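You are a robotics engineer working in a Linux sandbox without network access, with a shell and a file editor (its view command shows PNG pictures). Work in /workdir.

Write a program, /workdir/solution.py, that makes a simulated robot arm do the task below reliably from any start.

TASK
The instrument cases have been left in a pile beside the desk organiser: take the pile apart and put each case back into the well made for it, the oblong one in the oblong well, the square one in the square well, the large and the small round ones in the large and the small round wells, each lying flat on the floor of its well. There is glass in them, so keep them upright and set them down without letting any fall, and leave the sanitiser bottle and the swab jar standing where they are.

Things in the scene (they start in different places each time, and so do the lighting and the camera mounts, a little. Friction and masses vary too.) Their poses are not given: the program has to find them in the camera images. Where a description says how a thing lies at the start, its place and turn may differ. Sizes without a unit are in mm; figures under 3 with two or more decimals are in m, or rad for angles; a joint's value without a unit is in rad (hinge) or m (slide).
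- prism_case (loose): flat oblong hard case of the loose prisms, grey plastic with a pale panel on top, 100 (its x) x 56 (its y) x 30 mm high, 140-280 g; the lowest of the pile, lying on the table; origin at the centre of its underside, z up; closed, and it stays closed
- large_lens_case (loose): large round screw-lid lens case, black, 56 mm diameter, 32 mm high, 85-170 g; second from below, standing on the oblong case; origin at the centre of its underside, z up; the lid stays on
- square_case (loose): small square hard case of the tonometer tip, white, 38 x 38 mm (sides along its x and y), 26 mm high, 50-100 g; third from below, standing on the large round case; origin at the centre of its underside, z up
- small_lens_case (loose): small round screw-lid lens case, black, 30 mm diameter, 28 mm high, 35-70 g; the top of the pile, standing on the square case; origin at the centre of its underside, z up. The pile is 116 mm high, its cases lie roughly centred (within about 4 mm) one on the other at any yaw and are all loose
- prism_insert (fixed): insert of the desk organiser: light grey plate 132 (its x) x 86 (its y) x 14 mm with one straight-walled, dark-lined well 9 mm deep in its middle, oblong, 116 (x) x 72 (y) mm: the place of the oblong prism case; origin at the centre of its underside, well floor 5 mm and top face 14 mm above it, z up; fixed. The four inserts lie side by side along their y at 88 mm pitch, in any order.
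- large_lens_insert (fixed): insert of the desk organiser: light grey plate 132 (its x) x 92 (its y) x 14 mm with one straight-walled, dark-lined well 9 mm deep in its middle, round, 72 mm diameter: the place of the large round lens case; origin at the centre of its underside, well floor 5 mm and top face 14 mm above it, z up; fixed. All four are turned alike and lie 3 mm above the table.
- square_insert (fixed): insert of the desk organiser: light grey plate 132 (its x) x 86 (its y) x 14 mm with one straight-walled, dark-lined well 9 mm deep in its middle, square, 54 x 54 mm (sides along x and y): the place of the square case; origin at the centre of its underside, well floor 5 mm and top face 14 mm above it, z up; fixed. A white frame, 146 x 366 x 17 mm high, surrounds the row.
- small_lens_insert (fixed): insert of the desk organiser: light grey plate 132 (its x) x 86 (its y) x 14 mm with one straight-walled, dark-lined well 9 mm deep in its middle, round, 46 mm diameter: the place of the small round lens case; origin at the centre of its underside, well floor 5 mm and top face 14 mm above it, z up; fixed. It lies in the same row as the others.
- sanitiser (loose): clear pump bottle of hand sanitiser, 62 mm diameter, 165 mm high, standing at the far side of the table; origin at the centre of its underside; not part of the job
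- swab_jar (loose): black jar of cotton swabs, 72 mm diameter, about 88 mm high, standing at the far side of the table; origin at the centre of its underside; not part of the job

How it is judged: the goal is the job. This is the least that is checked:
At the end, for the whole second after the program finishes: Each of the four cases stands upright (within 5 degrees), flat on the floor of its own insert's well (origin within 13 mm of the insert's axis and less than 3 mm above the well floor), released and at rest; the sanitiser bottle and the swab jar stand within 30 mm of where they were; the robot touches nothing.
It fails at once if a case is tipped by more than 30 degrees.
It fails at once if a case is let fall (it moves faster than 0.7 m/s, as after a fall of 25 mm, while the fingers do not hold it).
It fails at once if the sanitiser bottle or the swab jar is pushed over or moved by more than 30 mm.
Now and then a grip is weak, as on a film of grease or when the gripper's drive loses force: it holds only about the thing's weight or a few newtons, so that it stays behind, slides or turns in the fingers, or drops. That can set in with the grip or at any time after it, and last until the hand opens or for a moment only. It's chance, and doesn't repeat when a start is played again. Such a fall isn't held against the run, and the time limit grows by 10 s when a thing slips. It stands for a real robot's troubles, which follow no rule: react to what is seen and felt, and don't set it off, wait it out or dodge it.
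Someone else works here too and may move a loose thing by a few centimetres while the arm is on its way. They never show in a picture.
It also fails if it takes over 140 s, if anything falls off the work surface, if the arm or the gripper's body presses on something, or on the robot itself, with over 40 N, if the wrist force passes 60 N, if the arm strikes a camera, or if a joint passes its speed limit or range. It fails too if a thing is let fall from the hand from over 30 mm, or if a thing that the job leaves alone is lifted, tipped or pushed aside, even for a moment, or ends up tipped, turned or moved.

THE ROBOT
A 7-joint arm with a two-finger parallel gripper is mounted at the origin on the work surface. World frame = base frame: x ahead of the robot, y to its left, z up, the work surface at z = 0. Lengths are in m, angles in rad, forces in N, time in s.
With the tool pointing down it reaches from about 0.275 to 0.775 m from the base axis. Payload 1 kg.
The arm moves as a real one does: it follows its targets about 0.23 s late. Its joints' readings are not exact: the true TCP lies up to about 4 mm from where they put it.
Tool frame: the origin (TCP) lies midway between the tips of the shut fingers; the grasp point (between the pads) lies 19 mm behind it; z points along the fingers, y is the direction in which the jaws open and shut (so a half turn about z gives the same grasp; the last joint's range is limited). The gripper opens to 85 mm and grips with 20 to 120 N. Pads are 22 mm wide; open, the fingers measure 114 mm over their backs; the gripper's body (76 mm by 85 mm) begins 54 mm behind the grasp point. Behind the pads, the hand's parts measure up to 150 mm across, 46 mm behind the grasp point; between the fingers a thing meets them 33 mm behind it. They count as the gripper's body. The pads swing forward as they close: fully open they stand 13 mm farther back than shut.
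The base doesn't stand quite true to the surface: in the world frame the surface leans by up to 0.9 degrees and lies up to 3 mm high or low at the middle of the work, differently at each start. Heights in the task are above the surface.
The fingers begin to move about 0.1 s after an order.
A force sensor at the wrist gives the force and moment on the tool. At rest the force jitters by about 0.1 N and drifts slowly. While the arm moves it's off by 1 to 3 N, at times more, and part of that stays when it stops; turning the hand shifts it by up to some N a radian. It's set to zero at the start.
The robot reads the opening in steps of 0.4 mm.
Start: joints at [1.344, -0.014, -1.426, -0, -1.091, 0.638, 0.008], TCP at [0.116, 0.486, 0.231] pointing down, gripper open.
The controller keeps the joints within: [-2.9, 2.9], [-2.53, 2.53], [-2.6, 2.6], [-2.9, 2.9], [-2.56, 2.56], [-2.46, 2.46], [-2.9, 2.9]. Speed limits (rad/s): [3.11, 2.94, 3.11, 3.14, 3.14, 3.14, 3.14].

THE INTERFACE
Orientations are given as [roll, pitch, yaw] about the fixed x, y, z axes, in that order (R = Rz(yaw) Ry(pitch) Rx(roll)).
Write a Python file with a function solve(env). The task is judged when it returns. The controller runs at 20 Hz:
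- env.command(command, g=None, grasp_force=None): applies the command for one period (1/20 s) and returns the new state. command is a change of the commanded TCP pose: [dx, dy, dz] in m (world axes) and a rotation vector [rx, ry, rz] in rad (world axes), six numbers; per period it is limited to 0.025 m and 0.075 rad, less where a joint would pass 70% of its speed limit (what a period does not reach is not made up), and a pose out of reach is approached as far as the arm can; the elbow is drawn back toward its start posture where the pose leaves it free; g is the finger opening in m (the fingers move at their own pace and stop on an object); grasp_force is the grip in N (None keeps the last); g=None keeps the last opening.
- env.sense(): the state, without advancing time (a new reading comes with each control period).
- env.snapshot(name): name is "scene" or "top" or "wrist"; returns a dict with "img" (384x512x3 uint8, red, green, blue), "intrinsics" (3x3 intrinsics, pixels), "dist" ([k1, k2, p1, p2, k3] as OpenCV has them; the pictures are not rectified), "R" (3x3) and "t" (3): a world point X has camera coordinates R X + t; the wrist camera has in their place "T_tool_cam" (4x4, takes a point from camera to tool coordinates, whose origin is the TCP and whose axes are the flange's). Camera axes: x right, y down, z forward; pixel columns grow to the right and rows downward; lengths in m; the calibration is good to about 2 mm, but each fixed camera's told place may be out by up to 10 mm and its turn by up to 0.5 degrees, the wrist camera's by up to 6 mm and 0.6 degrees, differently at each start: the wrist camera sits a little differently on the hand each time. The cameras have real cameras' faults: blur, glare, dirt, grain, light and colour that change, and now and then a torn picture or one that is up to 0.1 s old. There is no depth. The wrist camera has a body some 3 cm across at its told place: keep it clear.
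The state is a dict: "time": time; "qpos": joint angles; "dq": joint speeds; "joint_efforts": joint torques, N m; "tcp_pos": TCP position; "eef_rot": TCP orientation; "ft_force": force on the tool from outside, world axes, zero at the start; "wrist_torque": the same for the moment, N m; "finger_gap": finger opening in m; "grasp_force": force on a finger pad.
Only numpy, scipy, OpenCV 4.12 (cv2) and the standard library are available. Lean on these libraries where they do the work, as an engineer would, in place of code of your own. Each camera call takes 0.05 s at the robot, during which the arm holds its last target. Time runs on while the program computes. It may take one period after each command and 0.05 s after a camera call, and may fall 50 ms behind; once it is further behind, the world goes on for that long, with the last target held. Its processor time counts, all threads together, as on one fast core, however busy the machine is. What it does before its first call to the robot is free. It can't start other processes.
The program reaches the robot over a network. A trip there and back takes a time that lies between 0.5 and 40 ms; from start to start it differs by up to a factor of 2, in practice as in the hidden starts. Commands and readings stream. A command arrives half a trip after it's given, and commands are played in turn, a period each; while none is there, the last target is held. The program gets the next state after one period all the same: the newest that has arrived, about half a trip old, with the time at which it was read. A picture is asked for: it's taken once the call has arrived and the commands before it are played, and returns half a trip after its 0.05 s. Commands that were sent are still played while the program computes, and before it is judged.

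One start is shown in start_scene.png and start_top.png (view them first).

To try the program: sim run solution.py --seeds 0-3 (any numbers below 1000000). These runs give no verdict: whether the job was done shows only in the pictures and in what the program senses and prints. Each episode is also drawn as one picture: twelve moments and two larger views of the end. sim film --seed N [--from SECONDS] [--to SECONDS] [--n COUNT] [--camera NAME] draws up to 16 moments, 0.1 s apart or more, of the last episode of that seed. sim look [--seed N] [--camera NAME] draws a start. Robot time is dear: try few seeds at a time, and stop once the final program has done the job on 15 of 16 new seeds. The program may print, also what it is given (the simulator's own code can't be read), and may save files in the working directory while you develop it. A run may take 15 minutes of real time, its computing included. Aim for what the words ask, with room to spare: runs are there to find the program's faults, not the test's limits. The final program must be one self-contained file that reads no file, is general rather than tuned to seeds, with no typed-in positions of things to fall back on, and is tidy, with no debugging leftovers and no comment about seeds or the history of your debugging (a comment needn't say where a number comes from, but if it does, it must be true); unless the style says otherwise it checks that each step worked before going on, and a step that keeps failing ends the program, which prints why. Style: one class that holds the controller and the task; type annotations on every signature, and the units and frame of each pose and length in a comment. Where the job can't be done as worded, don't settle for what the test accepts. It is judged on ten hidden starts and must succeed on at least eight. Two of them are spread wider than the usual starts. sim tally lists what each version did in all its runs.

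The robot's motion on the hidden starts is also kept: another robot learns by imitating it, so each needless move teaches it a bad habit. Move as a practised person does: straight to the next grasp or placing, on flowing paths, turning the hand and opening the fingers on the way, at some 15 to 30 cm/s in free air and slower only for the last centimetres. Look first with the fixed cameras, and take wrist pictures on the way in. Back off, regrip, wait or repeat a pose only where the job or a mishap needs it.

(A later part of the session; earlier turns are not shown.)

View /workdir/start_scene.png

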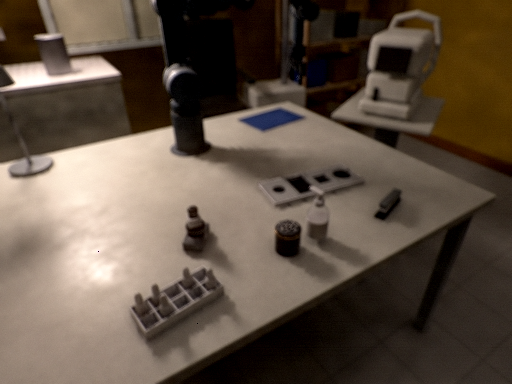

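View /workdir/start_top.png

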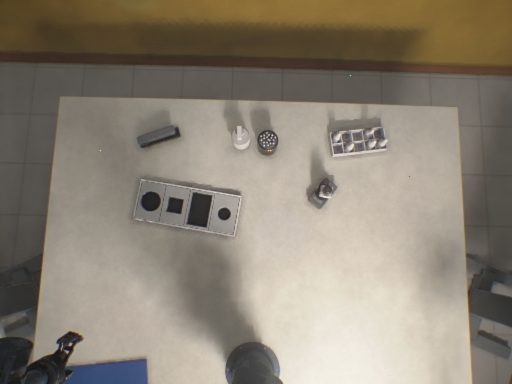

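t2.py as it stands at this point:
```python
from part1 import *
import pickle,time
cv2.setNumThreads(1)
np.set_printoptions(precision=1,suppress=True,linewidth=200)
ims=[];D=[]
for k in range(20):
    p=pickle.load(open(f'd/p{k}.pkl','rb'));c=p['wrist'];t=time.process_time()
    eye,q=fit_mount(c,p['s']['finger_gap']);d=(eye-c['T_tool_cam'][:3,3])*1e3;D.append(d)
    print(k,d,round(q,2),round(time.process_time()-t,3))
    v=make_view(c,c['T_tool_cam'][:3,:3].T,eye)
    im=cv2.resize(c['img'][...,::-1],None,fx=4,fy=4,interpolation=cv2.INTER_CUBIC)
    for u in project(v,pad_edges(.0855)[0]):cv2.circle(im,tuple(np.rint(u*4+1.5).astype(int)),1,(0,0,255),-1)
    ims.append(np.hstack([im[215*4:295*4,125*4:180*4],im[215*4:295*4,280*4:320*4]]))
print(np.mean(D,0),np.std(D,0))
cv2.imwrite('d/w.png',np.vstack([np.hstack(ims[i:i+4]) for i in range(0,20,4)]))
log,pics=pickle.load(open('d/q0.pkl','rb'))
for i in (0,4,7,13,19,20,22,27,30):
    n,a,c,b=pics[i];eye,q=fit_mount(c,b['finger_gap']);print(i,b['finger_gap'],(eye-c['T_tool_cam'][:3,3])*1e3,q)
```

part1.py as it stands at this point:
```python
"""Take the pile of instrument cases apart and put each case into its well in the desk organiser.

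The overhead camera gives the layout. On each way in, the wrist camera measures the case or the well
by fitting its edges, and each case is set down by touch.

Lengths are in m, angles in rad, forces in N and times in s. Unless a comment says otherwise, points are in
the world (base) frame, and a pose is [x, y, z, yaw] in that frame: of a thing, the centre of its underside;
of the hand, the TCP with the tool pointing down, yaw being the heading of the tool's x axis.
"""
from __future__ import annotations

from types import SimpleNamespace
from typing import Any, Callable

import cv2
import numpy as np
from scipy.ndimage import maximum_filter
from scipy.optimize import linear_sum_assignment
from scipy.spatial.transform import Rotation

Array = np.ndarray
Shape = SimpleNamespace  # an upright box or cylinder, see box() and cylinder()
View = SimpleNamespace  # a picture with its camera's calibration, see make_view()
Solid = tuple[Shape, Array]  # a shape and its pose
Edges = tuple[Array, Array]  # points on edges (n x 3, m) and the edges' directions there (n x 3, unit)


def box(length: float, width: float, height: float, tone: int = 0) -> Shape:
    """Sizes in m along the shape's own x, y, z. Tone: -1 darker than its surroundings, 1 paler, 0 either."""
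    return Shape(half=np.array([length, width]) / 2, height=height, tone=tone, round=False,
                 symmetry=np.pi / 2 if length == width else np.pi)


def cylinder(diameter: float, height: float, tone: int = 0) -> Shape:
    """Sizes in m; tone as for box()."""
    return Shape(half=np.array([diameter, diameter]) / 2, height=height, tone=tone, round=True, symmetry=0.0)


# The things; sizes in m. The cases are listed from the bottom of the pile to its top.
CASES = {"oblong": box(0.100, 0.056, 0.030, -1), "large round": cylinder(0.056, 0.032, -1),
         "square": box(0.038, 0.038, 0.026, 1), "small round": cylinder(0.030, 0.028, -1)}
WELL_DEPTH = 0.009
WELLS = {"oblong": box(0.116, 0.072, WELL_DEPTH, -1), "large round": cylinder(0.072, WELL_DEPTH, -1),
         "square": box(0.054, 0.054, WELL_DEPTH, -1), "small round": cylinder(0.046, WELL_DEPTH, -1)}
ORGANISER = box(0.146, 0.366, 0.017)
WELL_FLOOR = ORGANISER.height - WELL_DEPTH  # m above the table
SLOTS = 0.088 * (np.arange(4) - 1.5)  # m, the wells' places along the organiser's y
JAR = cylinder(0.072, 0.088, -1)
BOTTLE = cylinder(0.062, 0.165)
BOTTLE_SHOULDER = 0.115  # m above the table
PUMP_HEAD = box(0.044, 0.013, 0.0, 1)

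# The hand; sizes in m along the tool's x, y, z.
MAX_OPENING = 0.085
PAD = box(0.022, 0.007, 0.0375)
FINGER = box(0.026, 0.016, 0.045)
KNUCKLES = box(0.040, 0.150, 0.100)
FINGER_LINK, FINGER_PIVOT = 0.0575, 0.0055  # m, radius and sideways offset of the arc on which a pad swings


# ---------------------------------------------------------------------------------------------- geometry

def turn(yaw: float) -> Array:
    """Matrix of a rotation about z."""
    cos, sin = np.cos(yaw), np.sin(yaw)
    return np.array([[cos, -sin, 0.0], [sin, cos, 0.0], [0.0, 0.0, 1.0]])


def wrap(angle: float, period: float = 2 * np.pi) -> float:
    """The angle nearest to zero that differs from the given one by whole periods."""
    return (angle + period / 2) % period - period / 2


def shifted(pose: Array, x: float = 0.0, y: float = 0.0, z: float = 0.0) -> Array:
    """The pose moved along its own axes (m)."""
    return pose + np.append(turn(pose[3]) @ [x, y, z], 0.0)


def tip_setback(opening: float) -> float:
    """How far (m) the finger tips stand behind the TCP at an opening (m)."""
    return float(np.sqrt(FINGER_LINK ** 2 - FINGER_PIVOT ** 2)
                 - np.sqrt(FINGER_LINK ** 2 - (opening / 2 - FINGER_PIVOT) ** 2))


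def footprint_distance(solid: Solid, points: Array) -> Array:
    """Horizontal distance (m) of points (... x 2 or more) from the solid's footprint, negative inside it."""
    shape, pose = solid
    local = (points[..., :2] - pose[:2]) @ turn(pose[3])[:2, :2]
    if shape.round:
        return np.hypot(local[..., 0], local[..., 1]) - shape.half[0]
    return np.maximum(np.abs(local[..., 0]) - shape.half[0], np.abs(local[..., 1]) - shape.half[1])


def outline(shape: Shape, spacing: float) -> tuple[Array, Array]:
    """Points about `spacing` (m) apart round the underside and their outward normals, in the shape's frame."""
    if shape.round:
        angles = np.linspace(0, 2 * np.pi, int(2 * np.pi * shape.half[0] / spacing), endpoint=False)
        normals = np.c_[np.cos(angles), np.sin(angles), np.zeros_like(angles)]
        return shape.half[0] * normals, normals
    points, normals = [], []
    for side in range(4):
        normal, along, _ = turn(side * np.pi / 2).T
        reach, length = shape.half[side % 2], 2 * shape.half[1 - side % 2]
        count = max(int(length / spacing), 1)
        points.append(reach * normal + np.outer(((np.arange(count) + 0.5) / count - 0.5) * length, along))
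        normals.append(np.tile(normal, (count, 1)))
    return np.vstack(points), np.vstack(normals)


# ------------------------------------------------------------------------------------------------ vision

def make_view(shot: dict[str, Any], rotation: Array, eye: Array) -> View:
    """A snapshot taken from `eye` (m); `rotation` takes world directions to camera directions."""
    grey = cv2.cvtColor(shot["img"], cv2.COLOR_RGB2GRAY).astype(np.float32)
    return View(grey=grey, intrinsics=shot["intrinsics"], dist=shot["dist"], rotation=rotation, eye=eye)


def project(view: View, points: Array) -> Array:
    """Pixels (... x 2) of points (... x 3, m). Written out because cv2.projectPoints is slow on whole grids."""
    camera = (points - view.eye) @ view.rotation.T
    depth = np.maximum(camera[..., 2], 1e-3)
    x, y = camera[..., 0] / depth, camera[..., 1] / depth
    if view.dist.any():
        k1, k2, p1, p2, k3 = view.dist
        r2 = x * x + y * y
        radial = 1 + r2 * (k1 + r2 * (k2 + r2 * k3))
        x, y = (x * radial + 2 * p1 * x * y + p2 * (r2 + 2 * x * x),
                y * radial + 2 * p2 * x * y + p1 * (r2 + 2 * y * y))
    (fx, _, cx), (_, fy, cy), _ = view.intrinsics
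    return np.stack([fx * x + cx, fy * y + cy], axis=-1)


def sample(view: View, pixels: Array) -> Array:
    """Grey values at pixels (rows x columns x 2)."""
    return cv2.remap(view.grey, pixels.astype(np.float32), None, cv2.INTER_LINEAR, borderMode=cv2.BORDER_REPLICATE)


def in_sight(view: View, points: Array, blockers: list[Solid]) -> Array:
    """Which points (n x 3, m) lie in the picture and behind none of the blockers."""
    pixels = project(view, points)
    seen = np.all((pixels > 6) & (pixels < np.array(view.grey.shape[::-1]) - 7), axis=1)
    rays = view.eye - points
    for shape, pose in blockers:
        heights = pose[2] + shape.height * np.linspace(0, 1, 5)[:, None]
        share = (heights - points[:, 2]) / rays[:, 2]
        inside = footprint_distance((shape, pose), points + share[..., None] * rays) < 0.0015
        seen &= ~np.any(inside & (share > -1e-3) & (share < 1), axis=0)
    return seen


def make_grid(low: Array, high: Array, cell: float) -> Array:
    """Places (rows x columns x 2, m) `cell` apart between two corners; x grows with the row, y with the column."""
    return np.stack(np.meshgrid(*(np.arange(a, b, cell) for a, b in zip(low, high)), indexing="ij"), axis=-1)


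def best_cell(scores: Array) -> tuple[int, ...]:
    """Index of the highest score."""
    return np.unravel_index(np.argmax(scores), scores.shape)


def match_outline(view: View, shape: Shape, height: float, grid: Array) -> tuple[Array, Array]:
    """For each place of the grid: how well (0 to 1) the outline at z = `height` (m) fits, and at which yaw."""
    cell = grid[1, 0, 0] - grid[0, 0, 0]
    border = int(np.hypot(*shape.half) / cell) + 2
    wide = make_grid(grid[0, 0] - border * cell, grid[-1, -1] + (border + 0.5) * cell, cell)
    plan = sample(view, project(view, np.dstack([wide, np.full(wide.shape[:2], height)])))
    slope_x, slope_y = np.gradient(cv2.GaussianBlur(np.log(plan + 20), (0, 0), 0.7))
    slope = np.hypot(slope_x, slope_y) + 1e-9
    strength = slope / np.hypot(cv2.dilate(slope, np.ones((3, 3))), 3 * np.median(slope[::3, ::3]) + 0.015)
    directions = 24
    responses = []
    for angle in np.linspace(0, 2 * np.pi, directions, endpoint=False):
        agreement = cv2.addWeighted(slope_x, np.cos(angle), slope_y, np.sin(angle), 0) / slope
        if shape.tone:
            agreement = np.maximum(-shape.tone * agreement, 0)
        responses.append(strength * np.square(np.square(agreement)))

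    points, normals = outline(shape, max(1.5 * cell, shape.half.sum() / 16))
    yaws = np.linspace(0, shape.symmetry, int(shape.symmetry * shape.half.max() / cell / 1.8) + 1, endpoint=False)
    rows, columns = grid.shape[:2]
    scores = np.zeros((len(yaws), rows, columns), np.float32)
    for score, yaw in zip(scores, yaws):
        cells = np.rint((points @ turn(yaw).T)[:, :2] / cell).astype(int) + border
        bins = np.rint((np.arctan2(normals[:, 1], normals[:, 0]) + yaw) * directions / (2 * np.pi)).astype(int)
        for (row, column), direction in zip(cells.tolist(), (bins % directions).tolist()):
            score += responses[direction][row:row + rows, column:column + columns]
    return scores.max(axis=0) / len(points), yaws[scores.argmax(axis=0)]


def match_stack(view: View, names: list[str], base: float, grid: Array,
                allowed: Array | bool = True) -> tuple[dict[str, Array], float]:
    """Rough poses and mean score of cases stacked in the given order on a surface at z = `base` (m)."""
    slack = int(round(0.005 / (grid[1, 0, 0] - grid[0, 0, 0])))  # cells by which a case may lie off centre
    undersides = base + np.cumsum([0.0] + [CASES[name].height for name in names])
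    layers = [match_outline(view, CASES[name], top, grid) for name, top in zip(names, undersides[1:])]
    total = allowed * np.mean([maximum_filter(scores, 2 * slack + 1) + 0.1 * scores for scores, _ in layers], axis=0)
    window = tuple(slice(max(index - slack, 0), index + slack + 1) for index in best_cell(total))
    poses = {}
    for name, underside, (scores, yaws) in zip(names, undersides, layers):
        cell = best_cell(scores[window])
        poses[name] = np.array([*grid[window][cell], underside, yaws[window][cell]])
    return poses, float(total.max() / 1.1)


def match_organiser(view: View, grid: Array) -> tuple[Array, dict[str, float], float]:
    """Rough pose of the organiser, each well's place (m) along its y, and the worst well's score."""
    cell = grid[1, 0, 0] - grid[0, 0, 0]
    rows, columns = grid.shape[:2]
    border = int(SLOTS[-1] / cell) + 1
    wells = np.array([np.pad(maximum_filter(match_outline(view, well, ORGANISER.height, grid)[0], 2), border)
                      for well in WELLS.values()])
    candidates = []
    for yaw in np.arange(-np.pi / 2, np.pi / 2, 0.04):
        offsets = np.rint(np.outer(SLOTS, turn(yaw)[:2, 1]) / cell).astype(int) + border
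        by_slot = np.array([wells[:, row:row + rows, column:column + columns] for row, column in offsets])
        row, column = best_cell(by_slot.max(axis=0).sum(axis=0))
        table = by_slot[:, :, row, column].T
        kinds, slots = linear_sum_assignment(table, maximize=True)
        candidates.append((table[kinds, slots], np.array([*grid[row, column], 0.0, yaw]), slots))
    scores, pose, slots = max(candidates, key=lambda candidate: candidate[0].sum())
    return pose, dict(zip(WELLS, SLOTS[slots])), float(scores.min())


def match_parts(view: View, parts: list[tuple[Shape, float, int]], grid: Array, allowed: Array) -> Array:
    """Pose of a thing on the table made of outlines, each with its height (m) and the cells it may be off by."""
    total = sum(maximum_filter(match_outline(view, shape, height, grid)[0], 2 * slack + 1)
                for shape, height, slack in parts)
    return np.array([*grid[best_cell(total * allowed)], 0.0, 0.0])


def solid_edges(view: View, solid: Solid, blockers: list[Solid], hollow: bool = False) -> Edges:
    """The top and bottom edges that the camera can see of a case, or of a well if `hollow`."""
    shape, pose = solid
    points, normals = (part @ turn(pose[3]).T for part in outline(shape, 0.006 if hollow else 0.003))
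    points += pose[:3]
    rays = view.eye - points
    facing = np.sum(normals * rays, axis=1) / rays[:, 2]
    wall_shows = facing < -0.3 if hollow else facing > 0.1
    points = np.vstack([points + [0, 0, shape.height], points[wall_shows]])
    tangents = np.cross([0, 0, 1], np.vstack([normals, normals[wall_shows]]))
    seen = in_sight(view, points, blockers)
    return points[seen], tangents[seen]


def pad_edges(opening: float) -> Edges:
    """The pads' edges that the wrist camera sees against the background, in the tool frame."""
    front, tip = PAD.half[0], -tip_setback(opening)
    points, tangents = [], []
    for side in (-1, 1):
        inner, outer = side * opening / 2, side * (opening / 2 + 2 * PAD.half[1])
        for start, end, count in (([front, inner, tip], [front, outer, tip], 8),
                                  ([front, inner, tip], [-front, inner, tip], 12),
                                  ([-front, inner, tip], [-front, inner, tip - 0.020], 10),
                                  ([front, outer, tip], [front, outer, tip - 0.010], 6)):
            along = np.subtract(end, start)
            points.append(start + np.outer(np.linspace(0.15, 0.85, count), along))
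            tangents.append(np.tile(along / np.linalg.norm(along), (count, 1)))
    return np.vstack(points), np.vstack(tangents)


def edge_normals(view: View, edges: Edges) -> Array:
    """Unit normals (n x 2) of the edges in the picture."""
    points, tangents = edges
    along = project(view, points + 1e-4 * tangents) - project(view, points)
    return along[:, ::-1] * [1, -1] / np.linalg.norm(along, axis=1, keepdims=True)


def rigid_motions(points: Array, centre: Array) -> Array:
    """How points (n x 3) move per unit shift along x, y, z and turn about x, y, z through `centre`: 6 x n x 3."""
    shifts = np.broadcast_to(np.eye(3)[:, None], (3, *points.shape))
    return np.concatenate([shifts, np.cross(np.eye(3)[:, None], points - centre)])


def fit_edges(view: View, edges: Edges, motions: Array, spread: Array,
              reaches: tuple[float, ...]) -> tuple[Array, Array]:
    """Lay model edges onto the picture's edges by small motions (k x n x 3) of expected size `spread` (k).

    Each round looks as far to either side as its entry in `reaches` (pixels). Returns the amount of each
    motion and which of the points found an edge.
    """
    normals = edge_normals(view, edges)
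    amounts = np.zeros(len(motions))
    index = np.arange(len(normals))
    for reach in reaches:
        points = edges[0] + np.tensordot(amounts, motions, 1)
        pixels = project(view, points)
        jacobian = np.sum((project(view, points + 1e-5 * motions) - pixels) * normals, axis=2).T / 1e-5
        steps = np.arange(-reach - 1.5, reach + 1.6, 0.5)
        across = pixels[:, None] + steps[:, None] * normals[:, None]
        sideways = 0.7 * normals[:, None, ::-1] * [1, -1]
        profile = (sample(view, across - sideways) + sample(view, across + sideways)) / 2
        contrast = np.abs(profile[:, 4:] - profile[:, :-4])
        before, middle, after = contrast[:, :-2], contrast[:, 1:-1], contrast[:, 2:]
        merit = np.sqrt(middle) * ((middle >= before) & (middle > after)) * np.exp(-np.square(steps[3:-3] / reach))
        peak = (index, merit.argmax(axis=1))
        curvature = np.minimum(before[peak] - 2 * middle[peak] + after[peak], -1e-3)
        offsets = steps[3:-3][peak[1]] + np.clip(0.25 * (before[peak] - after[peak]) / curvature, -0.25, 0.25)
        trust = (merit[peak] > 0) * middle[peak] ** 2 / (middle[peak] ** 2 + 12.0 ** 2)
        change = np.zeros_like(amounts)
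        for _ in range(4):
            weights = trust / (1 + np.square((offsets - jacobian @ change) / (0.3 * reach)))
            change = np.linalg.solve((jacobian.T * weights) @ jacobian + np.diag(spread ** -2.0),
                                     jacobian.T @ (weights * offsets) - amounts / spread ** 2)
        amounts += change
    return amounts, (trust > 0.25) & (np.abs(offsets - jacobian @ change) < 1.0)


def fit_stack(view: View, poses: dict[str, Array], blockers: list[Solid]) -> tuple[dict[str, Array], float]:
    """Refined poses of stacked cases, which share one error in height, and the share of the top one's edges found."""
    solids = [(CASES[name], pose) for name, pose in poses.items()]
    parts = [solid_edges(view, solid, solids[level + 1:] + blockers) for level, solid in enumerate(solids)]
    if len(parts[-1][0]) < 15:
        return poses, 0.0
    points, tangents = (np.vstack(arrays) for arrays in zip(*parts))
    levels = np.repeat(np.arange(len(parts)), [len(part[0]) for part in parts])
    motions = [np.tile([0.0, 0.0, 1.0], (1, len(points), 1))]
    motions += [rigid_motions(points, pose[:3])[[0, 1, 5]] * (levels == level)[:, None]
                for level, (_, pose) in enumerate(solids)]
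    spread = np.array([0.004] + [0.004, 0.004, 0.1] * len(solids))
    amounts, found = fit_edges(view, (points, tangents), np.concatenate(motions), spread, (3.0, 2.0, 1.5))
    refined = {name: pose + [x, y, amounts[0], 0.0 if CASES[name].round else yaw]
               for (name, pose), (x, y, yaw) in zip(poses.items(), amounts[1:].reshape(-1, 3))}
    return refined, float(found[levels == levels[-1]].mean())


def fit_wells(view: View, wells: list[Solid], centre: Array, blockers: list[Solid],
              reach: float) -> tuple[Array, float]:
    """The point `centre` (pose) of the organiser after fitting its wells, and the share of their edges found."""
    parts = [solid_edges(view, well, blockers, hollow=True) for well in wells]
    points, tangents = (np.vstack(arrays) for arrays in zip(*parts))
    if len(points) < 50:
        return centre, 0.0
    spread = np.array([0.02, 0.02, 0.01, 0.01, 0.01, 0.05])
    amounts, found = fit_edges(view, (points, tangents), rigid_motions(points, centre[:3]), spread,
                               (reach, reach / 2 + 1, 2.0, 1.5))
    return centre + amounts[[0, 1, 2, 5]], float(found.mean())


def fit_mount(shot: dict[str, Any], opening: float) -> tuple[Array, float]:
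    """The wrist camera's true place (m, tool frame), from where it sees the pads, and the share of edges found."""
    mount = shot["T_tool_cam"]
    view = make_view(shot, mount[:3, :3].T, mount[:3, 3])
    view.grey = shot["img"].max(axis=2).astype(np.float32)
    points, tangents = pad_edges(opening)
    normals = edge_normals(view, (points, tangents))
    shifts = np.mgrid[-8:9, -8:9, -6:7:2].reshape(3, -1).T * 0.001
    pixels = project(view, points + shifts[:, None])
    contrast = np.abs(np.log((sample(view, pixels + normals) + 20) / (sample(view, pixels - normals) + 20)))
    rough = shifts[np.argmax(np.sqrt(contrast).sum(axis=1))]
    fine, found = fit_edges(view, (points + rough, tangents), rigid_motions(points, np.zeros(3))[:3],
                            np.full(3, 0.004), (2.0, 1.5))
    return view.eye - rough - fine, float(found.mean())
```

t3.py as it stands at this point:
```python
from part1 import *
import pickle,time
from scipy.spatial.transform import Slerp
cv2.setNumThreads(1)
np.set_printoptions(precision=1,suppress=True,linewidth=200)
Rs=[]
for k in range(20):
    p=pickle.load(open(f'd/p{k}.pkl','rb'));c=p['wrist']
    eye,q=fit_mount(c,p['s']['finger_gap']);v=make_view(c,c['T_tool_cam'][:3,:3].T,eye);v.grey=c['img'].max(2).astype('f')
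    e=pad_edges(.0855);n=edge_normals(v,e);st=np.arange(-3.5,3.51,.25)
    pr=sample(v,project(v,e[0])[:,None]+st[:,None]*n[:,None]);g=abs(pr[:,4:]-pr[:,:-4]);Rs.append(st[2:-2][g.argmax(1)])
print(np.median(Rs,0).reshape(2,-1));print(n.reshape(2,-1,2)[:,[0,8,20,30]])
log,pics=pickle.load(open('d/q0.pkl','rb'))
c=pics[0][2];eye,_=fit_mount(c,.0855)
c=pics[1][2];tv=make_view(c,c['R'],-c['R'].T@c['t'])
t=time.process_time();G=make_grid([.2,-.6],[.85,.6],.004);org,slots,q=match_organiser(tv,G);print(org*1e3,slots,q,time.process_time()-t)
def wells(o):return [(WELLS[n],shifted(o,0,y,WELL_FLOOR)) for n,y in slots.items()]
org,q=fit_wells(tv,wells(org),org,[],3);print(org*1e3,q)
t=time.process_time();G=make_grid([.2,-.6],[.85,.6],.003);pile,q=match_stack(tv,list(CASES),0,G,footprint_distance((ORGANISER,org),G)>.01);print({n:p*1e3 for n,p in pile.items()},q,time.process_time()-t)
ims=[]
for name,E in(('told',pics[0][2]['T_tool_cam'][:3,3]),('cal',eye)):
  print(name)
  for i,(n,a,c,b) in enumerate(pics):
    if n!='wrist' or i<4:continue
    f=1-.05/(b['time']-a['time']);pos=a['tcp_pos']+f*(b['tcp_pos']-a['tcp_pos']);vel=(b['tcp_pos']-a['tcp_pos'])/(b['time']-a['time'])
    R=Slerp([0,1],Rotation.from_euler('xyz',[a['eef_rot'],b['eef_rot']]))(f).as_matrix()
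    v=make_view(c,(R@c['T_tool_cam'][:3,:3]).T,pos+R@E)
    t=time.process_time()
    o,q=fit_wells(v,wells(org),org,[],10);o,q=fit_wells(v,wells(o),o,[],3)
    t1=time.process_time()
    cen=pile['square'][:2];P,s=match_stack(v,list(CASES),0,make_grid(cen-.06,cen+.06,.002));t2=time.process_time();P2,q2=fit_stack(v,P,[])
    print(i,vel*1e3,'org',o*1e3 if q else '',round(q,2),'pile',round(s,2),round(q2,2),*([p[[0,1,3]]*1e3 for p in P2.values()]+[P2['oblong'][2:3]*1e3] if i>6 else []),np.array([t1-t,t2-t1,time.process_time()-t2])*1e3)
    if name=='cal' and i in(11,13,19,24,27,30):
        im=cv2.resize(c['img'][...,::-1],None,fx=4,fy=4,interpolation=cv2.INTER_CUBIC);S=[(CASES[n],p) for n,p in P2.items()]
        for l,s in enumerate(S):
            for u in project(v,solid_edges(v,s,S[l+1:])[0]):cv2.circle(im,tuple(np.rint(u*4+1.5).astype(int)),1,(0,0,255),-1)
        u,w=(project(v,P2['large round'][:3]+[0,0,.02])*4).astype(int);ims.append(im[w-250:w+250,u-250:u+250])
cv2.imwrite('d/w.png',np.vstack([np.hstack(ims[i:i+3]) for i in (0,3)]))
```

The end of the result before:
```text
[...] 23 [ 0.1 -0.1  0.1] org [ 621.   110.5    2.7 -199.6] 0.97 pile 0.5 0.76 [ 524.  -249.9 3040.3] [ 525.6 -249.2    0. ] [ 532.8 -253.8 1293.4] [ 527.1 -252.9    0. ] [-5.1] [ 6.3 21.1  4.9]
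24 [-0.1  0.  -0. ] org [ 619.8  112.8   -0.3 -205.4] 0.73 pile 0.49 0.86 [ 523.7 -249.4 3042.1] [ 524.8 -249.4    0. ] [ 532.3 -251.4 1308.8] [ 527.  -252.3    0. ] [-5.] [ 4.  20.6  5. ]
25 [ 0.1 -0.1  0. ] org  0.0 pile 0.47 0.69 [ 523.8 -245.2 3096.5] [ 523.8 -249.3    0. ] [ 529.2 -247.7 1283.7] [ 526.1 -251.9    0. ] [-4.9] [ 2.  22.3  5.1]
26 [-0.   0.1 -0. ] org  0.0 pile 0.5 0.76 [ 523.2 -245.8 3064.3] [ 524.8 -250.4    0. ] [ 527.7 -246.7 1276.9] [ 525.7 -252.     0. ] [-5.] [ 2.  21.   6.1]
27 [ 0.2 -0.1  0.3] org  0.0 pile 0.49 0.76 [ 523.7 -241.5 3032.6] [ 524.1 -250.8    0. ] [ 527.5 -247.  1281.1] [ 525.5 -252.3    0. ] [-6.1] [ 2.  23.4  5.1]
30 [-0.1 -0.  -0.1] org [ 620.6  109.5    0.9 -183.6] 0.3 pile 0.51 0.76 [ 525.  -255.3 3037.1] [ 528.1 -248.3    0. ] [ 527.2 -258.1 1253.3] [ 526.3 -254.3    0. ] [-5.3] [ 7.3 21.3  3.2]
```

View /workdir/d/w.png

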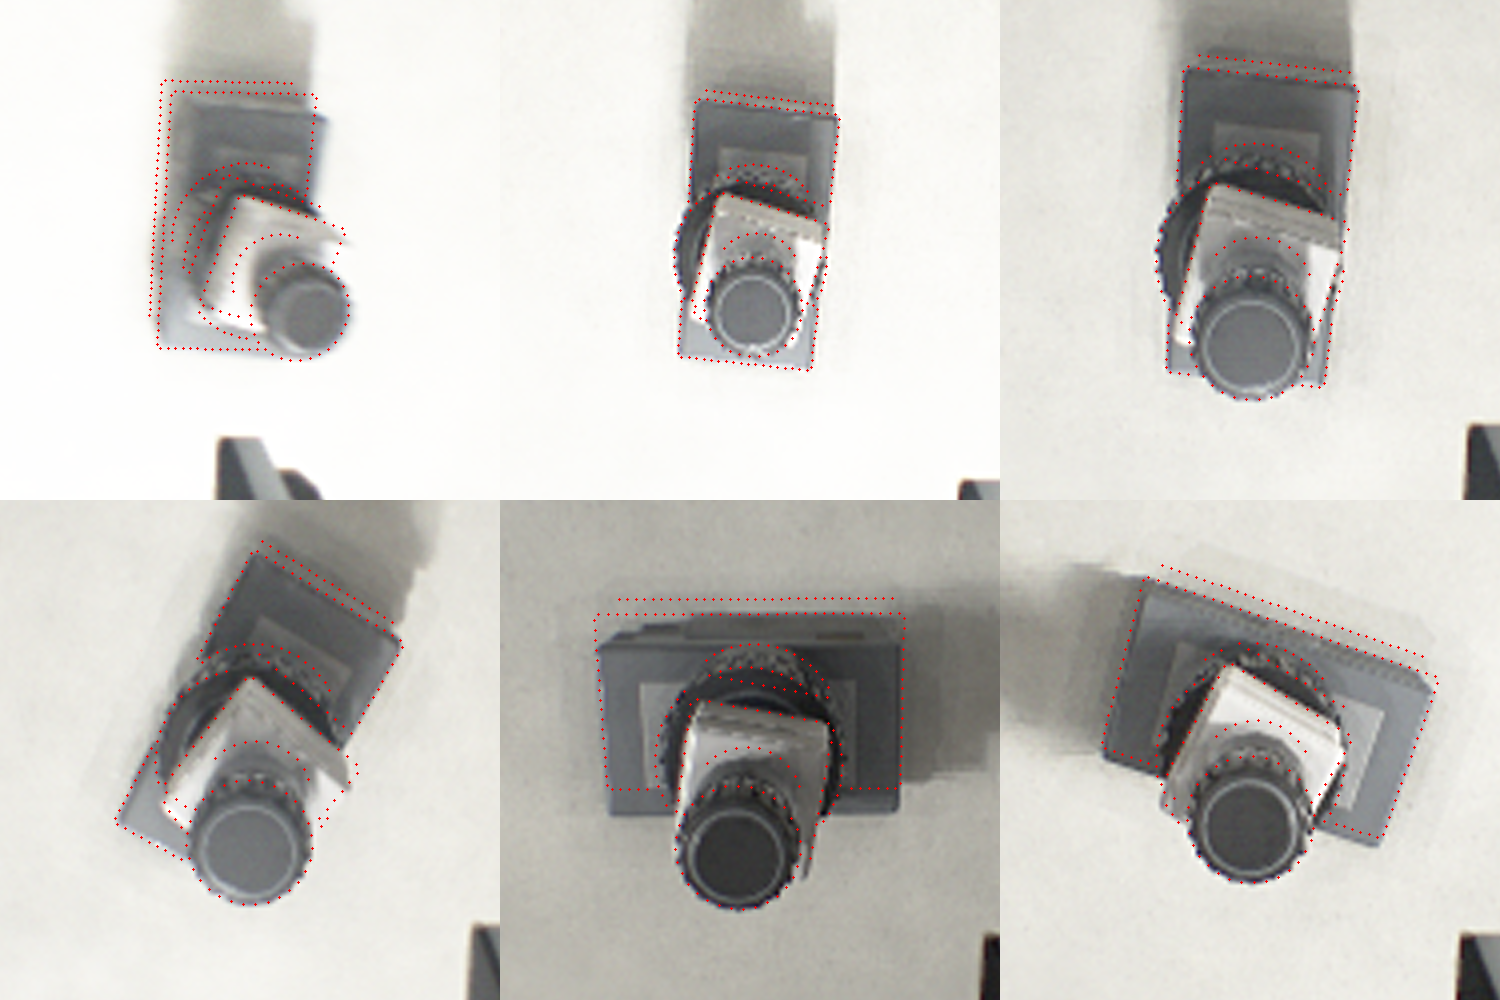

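```bash
cd /workdir; python3 - <<'E'
s=open('part1.py').read()
i=s.index("def match_outline");j=s.index("    points, normals = outline(shape, max(1.5")
s=s[:i]+'''def edge_responses(view: View, grid: Array, height: float, tone: int) -> Array:
    """On the plane z = `height` (m): how clearly (0 to 1) an edge faces each of the DIRECTIONS at each place."""
    plan = sample(view, project(view, np.dstack([grid, np.full(grid.shape[:2], height)])))
    slopes = np.array(np.gradient(cv2.GaussianBlur(np.log(plan + 20), (0, 0), 0.7)))
    steepness = np.hypot(*slopes) + 1e-9
    noise = 3 * np.median(steepness[::3, ::3]) + 0.015
    strength = steepness / np.hypot(cv2.dilate(steepness, np.ones((3, 3))), noise)
    agreement = np.tensordot(DIRECTIONS, slopes / steepness, 1)
    if tone:
        agreement = np.maximum(-tone * agreement, 0)
    return strength * np.square(np.square(agreement))


def match_outline(view: View, shape: Shape, top: float, grid: Array, walls: bool = False) -> tuple[Array, Array]:
    """For each place of the grid: how well (0 to 1) the outline at z = `top` (m) fits, and at which yaw.

    With `walls` it is the silhouette, which follows the bottom edge on the sides that face the camera.
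    """
    cell = grid[1, 0, 0] - grid[0, 0, 0]
    border = int(np.hypot(*shape.half) / cell) + 2
    wide = make_grid(grid[0, 0] - border * cell, grid[-1, -1] + (border + 0.5) * cell, cell)
    responses = edge_responses(view, wide, top, shape.tone)
    if walls:
        facing = np.tensordot(DIRECTIONS, np.moveaxis(view.eye[:2] - wide, 2, 0).astype(np.float32), 1) > 0
        np.copyto(responses, edge_responses(view, wide, top - shape.height, shape.tone), where=facing)

'''+s[j:]
s=s.replace('''        bins = np.rint((np.arctan2(normals[:, 1], normals[:, 0]) + yaw) * directions / (2 * np.pi)).astype(int)
        for (row, column), direction in zip(cells.tolist(), (bins % directions).tolist()):
            score += responses[direction][row:row + rows, column:column + columns]''','''        nearest = np.argmax((normals @ turn(yaw).T)[:, :2] @ DIRECTIONS.T, axis=1)
        for (row, column), direction in zip(cells.tolist(), nearest.tolist()):
            score += responses[direction, row:row + rows, column:column + columns]''')
s=s.replace("layers = [match_outline(view, CASES[name], top, grid) for name, top in zip(names, undersides[1:])]","layers = [match_outline(view, CASES[name], top, grid, walls=not CASES[name].round)\n              for name, top in zip(names, undersides[1:])]")
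s=s.replace("\n\n# ----","\n# The directions in which edges are told apart (unit vectors in the xy plane).\nDIRECTIONS = np.array([[np.cos(a), np.sin(a)] for a in np.arange(24) * np.pi / 12], np.float32)\n\n\n# ----",1).replace("swings\n\n\n# The dir","swings\n\n# The dir")
i=s.index("def solid_edges");j=s.index("def pad_edges")
s=s[:i]+'''def solid_edges(view: View, solid: Solid, blockers: list[Solid], hollow: bool = False) -> Edges:
    """The edges in sight: a box's silhouette, a round lid's rim or, if `hollow`, the opening of a well."""
    shape, pose = solid
    points, normals = (part @ turn(pose[3]).T for part in outline(shape, 0.005 if hollow else 0.003))
    points += pose[:3]
    facing = np.sum(normals * (view.eye - points), axis=1) > 0
    points[hollow | shape.round | ~facing, 2] += shape.height
    seen = in_sight(view, points, blockers)
    return points[seen], np.cross([0, 0, 1], normals[seen])


'''+s[j:]
s=s.replace("PAD = box(0.022, 0.007, 0.0375)","PAD = box(0.0205, 0.007, 0.0375)  # as its rounded edges show in a picture")
open('part1.py','w').write(s)
s=open('t3.py').read()
s=s.replace("(('told',pics[0][2]['T_tool_cam'][:3,3]),('cal',eye))","(('cal',eye),)")
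open('t3.py','w').write(s)
E
python3 t2.py | tail -11; python3 t3.py
```

View /workdir/d/w.png

```text
19 [1.7 4.  0.1] 0.89 0.015
[1.4 1.1 1.4] [2.5 2.3 2.5]
0 0.0855 [ 3.3 -1.1  3.2] 0.8888888888888888
4 0.0855 [ 3.6 -1.   2.8] 0.9027777777777778
7 0.0855 [ 3.6 -1.2  3. ] 0.9722222222222222
13 0.0855 [ 3.5 -1.2  3.3] 0.9861111111111112
19 0.0855 [ 3.5 -1.2  3.1] 1.0
20 0.049875 [ 3.2 -1.1  4. ] 1.0
22 0.085125 [ 3.5 -1.2  3. ] 0.9861111111111112
27 0.085125 [ 3.5 -1.2  3. ] 0.9722222222222222
30 0.085125 [ 3.5 -1.2  3. ] 1.0
[[ 0.2  0.1  0.4  0.5  0.4  0.2  0.2  0.2  0.2  0.2  0.4  0.2  0.2  0.2  0.4  0.2  0.2  0.4  0.2  0.  -0.2 -0.2 -0.2 -0.2 -0.2 -0.2 -0.2 -0.2 -0.2 -0.2 -0.8 -0.8 -0.8 -0.8 -0.9 -0.8]
 [-0.5 -0.5 -0.6 -0.5 -0.5 -0.5 -0.5 -0.5  0.   0.   0.   0.   0.   0.   0.  -0.2 -0.2 -0.1  0.   0.   0.2  0.   0.   0.   0.   0.   0.   0.  -0.1  0.   0.1  0.2  0.2  0.4  0.2  0.5]]
[[[ 0.   1. ]
  [ 1.  -0.1]
  [ 0.8  0.5]
  [ 0.7  0.7]]

 [[-0.  -1. ]
  [ 1.   0. ]
  [ 1.  -0.2]
  [ 0.9 -0.4]]]
[ 632.   116.     0.  -210.8] {'oblong': np.float64(-0.044), 'large round': np.float64(-0.132), 'square': np.float64(0.044), 'small round': np.float64(0.132)} 0.7363535165786743 0.565925113
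[ 629.3  112.9   -1.1 -202. ] 1.0
{'oblong': array([ 530. , -249. ,    0. , 3036.9]), 'large round': array([ 533., -246.,   30.,    0.]), 'square': array([ 533., -252.,   62., 1309.]), 'small round': array([ 533., -249.,   88.,    0.])} 0.5795548558235168 0.9123037940000001
cal
4 [ 332.4 -265.7    3.9] org [ 622.3  104.6   -5.6 -212.1] 0.64 pile 0.22 0.0 [30.7 80.1  1.3]
5 [ 219.8 -182.4   -1.1] org [ 620.4  108.3   -6.3 -198.8] 0.72 pile 0.33 0.0 [30.2 81.1 13.3]
6 [ 36.6 -30.4  -3.5] org [ 620.4  110.3   -0.  -197.5] 0.96 pile 0.45 0.0 [20.9 75.9  1.3]
7 [ 0.6 -0.7 -0.2] org [ 620.7  110.3    0.4 -198.1] 0.96 pile 0.44 0.88 [ 527.2 -244.4 3042.9] [ 531.5 -236.1    0. ] [ 530.9 -240.9 1250.7] [ 532.9 -236.8    0. ] [-0.3] [14.3 40.3  7.5]
8 [-0.2 -0.  -2.5] org [ 621.1  109.6    0.8 -198.9] 0.99 pile 0.25 0.0 [ 573. -246.    0.] [ 571. -248.    0.] [ 569. -246.    0.] [ 567. -250.    0.] [0.] [14.2 40.5  1.3]
9 [-19.4 -92.4   4.3] org [ 620.7  110.1   -0.4 -198.4] 0.96 pile 0.48 0.64 [ 524.9 -248.3   11.8] [ 531.3 -240.4    0. ] [ 529.3 -245.3 1274. ] [ 528.9 -248.4    0. ] [-0.5] [14.3 40.2  7.5]
10 [ -55.2 -296.9   -7. ] org [ 620.8  110.7    1.1 -199.2] 0.82 pile 0.51 0.68 [ 524.7 -255.5 3044. ] [ 528.8 -251.4    0. ] [ 525.  -262.1 1257.3] [ 528.6 -254.1    0. ] [-1.1] [14.2 40.4  7.6]
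11 [ -73.1 -262.4  -10.9] org [ 620.9  112.3    0.9 -195.7] 0.91 pile 0.5 0.71 [ 526.9 -247.1 3051.7] [ 525.6 -248.7    0. ] [ 526.4 -251.8 1259.8] [ 528.1 -248.9    0. ] [-1.9] [10.1 40.2  7.3]
12 [ -9.5 -51.   -4. ] org [ 621.   111.3    3.1 -196.5] 0.97 pile 0.53 0.87 [ 526.1 -249.4 3036.6] [ 524.7 -248.3    0. ] [ 526.3 -251.2 1291.8] [ 527.3 -252.3    0. ] [-2.4] [ 9.  40.8  7.2]
13 [-0.1 -0.9 -0.1] org [ 620.8  111.1    3.  -195.9] 0.98 pile 0.55 0.77 [ 527.2 -249.7 3035.9] [ 525.3 -249.4    0. ] [ 526.2 -251.9 1299.3] [ 527.5 -252.7    0. ] [-1.4] [ 9.1 45.   7.5]
14 [ 1.1 -0.6 -0.4] org [ 620.9  111.     3.  -196.1] 0.98 pile 0.55 0.84 [ 527.5 -249.8 3034.2] [ 525.2 -249.2    0. ] [ 526.2 -251.9 1307.7] [ 526.7 -253.     0. ] [-1.5] [ 9.3 40.2  7. ]
15 [  2.9  -1.2 -49. ] org [ 620.6  111.3    2.1 -195.7] 0.98 pile 0.54 0.84 [ 526.8 -249.6 3037.4] [ 524.8 -248.7    0. ] [ 526.  -251.8 1307.3] [ 527.1 -252.2    0. ] [-2.4] [12.5 34.7  7. ]
16 [  4.   -1.9 -75.3] org [ 620.8  110.9    1.9 -195.3] 0.99 pile 0.53 0.87 [ 527.4 -250.  3037.3] [ 525.2 -248.9    0. ] [ 525.9 -252.1 1294. ] [ 527.7 -253.5    0. ] [-3.4] [ 8.5 37.   2.9]
17 [  3.4  -1.6 -64.6] org [ 621.   110.7    2.3 -196.5] 0.97 pile 0.51 0.74 [ 527.2 -250.1 3034.1] [ 525.  -248.8    0. ] [ 525.9 -251.9 1283.4] [ 527.  -252.9    0. ] [-3.9] [ 8.1 33.9  6.9]
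18 [  2.   -0.9 -24.1] org [ 621.4  109.8    3.3 -198.6] 0.97 pile 0.51 0.84 [ 527.1 -250.2 3034.6] [ 525.2 -249.4    0. ] [ 525.8 -252.  1285.7] [ 527.2 -252.7    0. ] [-3.8] [ 8.1 37.4  2.8]
19 [ 0.1  0.  -0.5] org [ 621.6  109.5    3.4 -200. ] 0.99 pile 0.49 0.84 [ 527.  -250.2 3035.2] [ 524.8 -248.9    0. ] [ 525.8 -251.9 1276.7] [ 527.2 -252.8    0. ] [-3.6] [12.2 33.9  6.8]
20 [ 0.1 -0.1 -0.2] org [ 621.6  109.5    3.5 -200. ] 0.97 pile 0.49 0.84 [ 527.  -250.2 3034.7] [ 525.2 -249.4    0. ] [ 525.7 -251.9 1280.9] [ 527.1 -252.8    0. ] [-3.9] [ 7.9 34.2  6.7]
21 [-0.2  0.  -0. ] org [ 621.6  109.3    3.7 -200.3] 0.97 pile 0.45 0.81 [ 526.9 -250.2 3034.9] [ 525.6 -249.5    0. ] [ 526.2 -252.2 1283.7] [ 529.6 -254.     0. ] [-1.9] [ 7.9 39.   6.8]
22 [-0.1 -0.  -0. ] org [ 621.6  109.3    3.6 -200.3] 0.97 pile 0.49 0.97 [ 527.  -250.2 3034.2] [ 525.2 -249.3    0. ] [ 525.8 -252.  1283.8] [ 527.2 -252.9    0. ] [-3.6] [ 7.9 33.9  6.8]
23 [ 0.1 -0.1  0.1] org [ 619.8  110.5    3.  -195.9] 0.97 pile 0.51 0.81 [ 526.8 -250.2 3039.1] [ 524.8 -249.     0. ] [ 525.9 -251.5 1285.4] [ 527.1 -252.9    0. ] [-3.7] [ 8.  37.5  2.9]
24 [-0.1  0.  -0. ] org  0.0 pile 0.51 0.9 [ 526.3 -249.7 3045.8] [ 524.8 -249.6    0. ] [ 525.8 -252.3 1285. ] [ 527.7 -252.1    0. ] [-2.1] [ 1.3 33.4  7.1]
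25 [ 0.1 -0.1  0. ] org  0.0 pile 0.49 0.84 [ 523.7 -246.4 3033.5] [ 523.6 -250.4    0. ] [ 525.2 -254.  1282.9] [ 525.4 -252.8    0. ] [-6.] [ 1.2 38.   6.9]
26 [-0.   0.1 -0. ] org  0.0 pile 0.52 1.0 [ 522.9 -247.9 3041.6] [ 524.5 -251.2    0. ] [ 525.3 -254.5 1278.5] [ 525.4 -252.9    0. ] [-5.7] [ 1.3 33.   7. ]
27 [ 0.2 -0.1  0.3] org  0.0 pile 0.51 0.84 [ 522.8 -247.7 3069.4] [ 524.2 -250.9    0. ] [ 525.5 -254.1 1266.2] [ 525.6 -252.1    0. ] [-4.1] [ 5.3 32.6  2.9]
30 [-0.1 -0.  -0.1] org [ 627.6  109.5   -0.4 -235.7] 0.27 pile 0.53 0.84 [ 525.3 -249.3 3037.3] [ 527.9 -247.3    0. ] [ 528.2 -251.2 1258.5] [ 526.2 -253.     0. ] [-6.8] [ 8.4 34.2  6.9]
```

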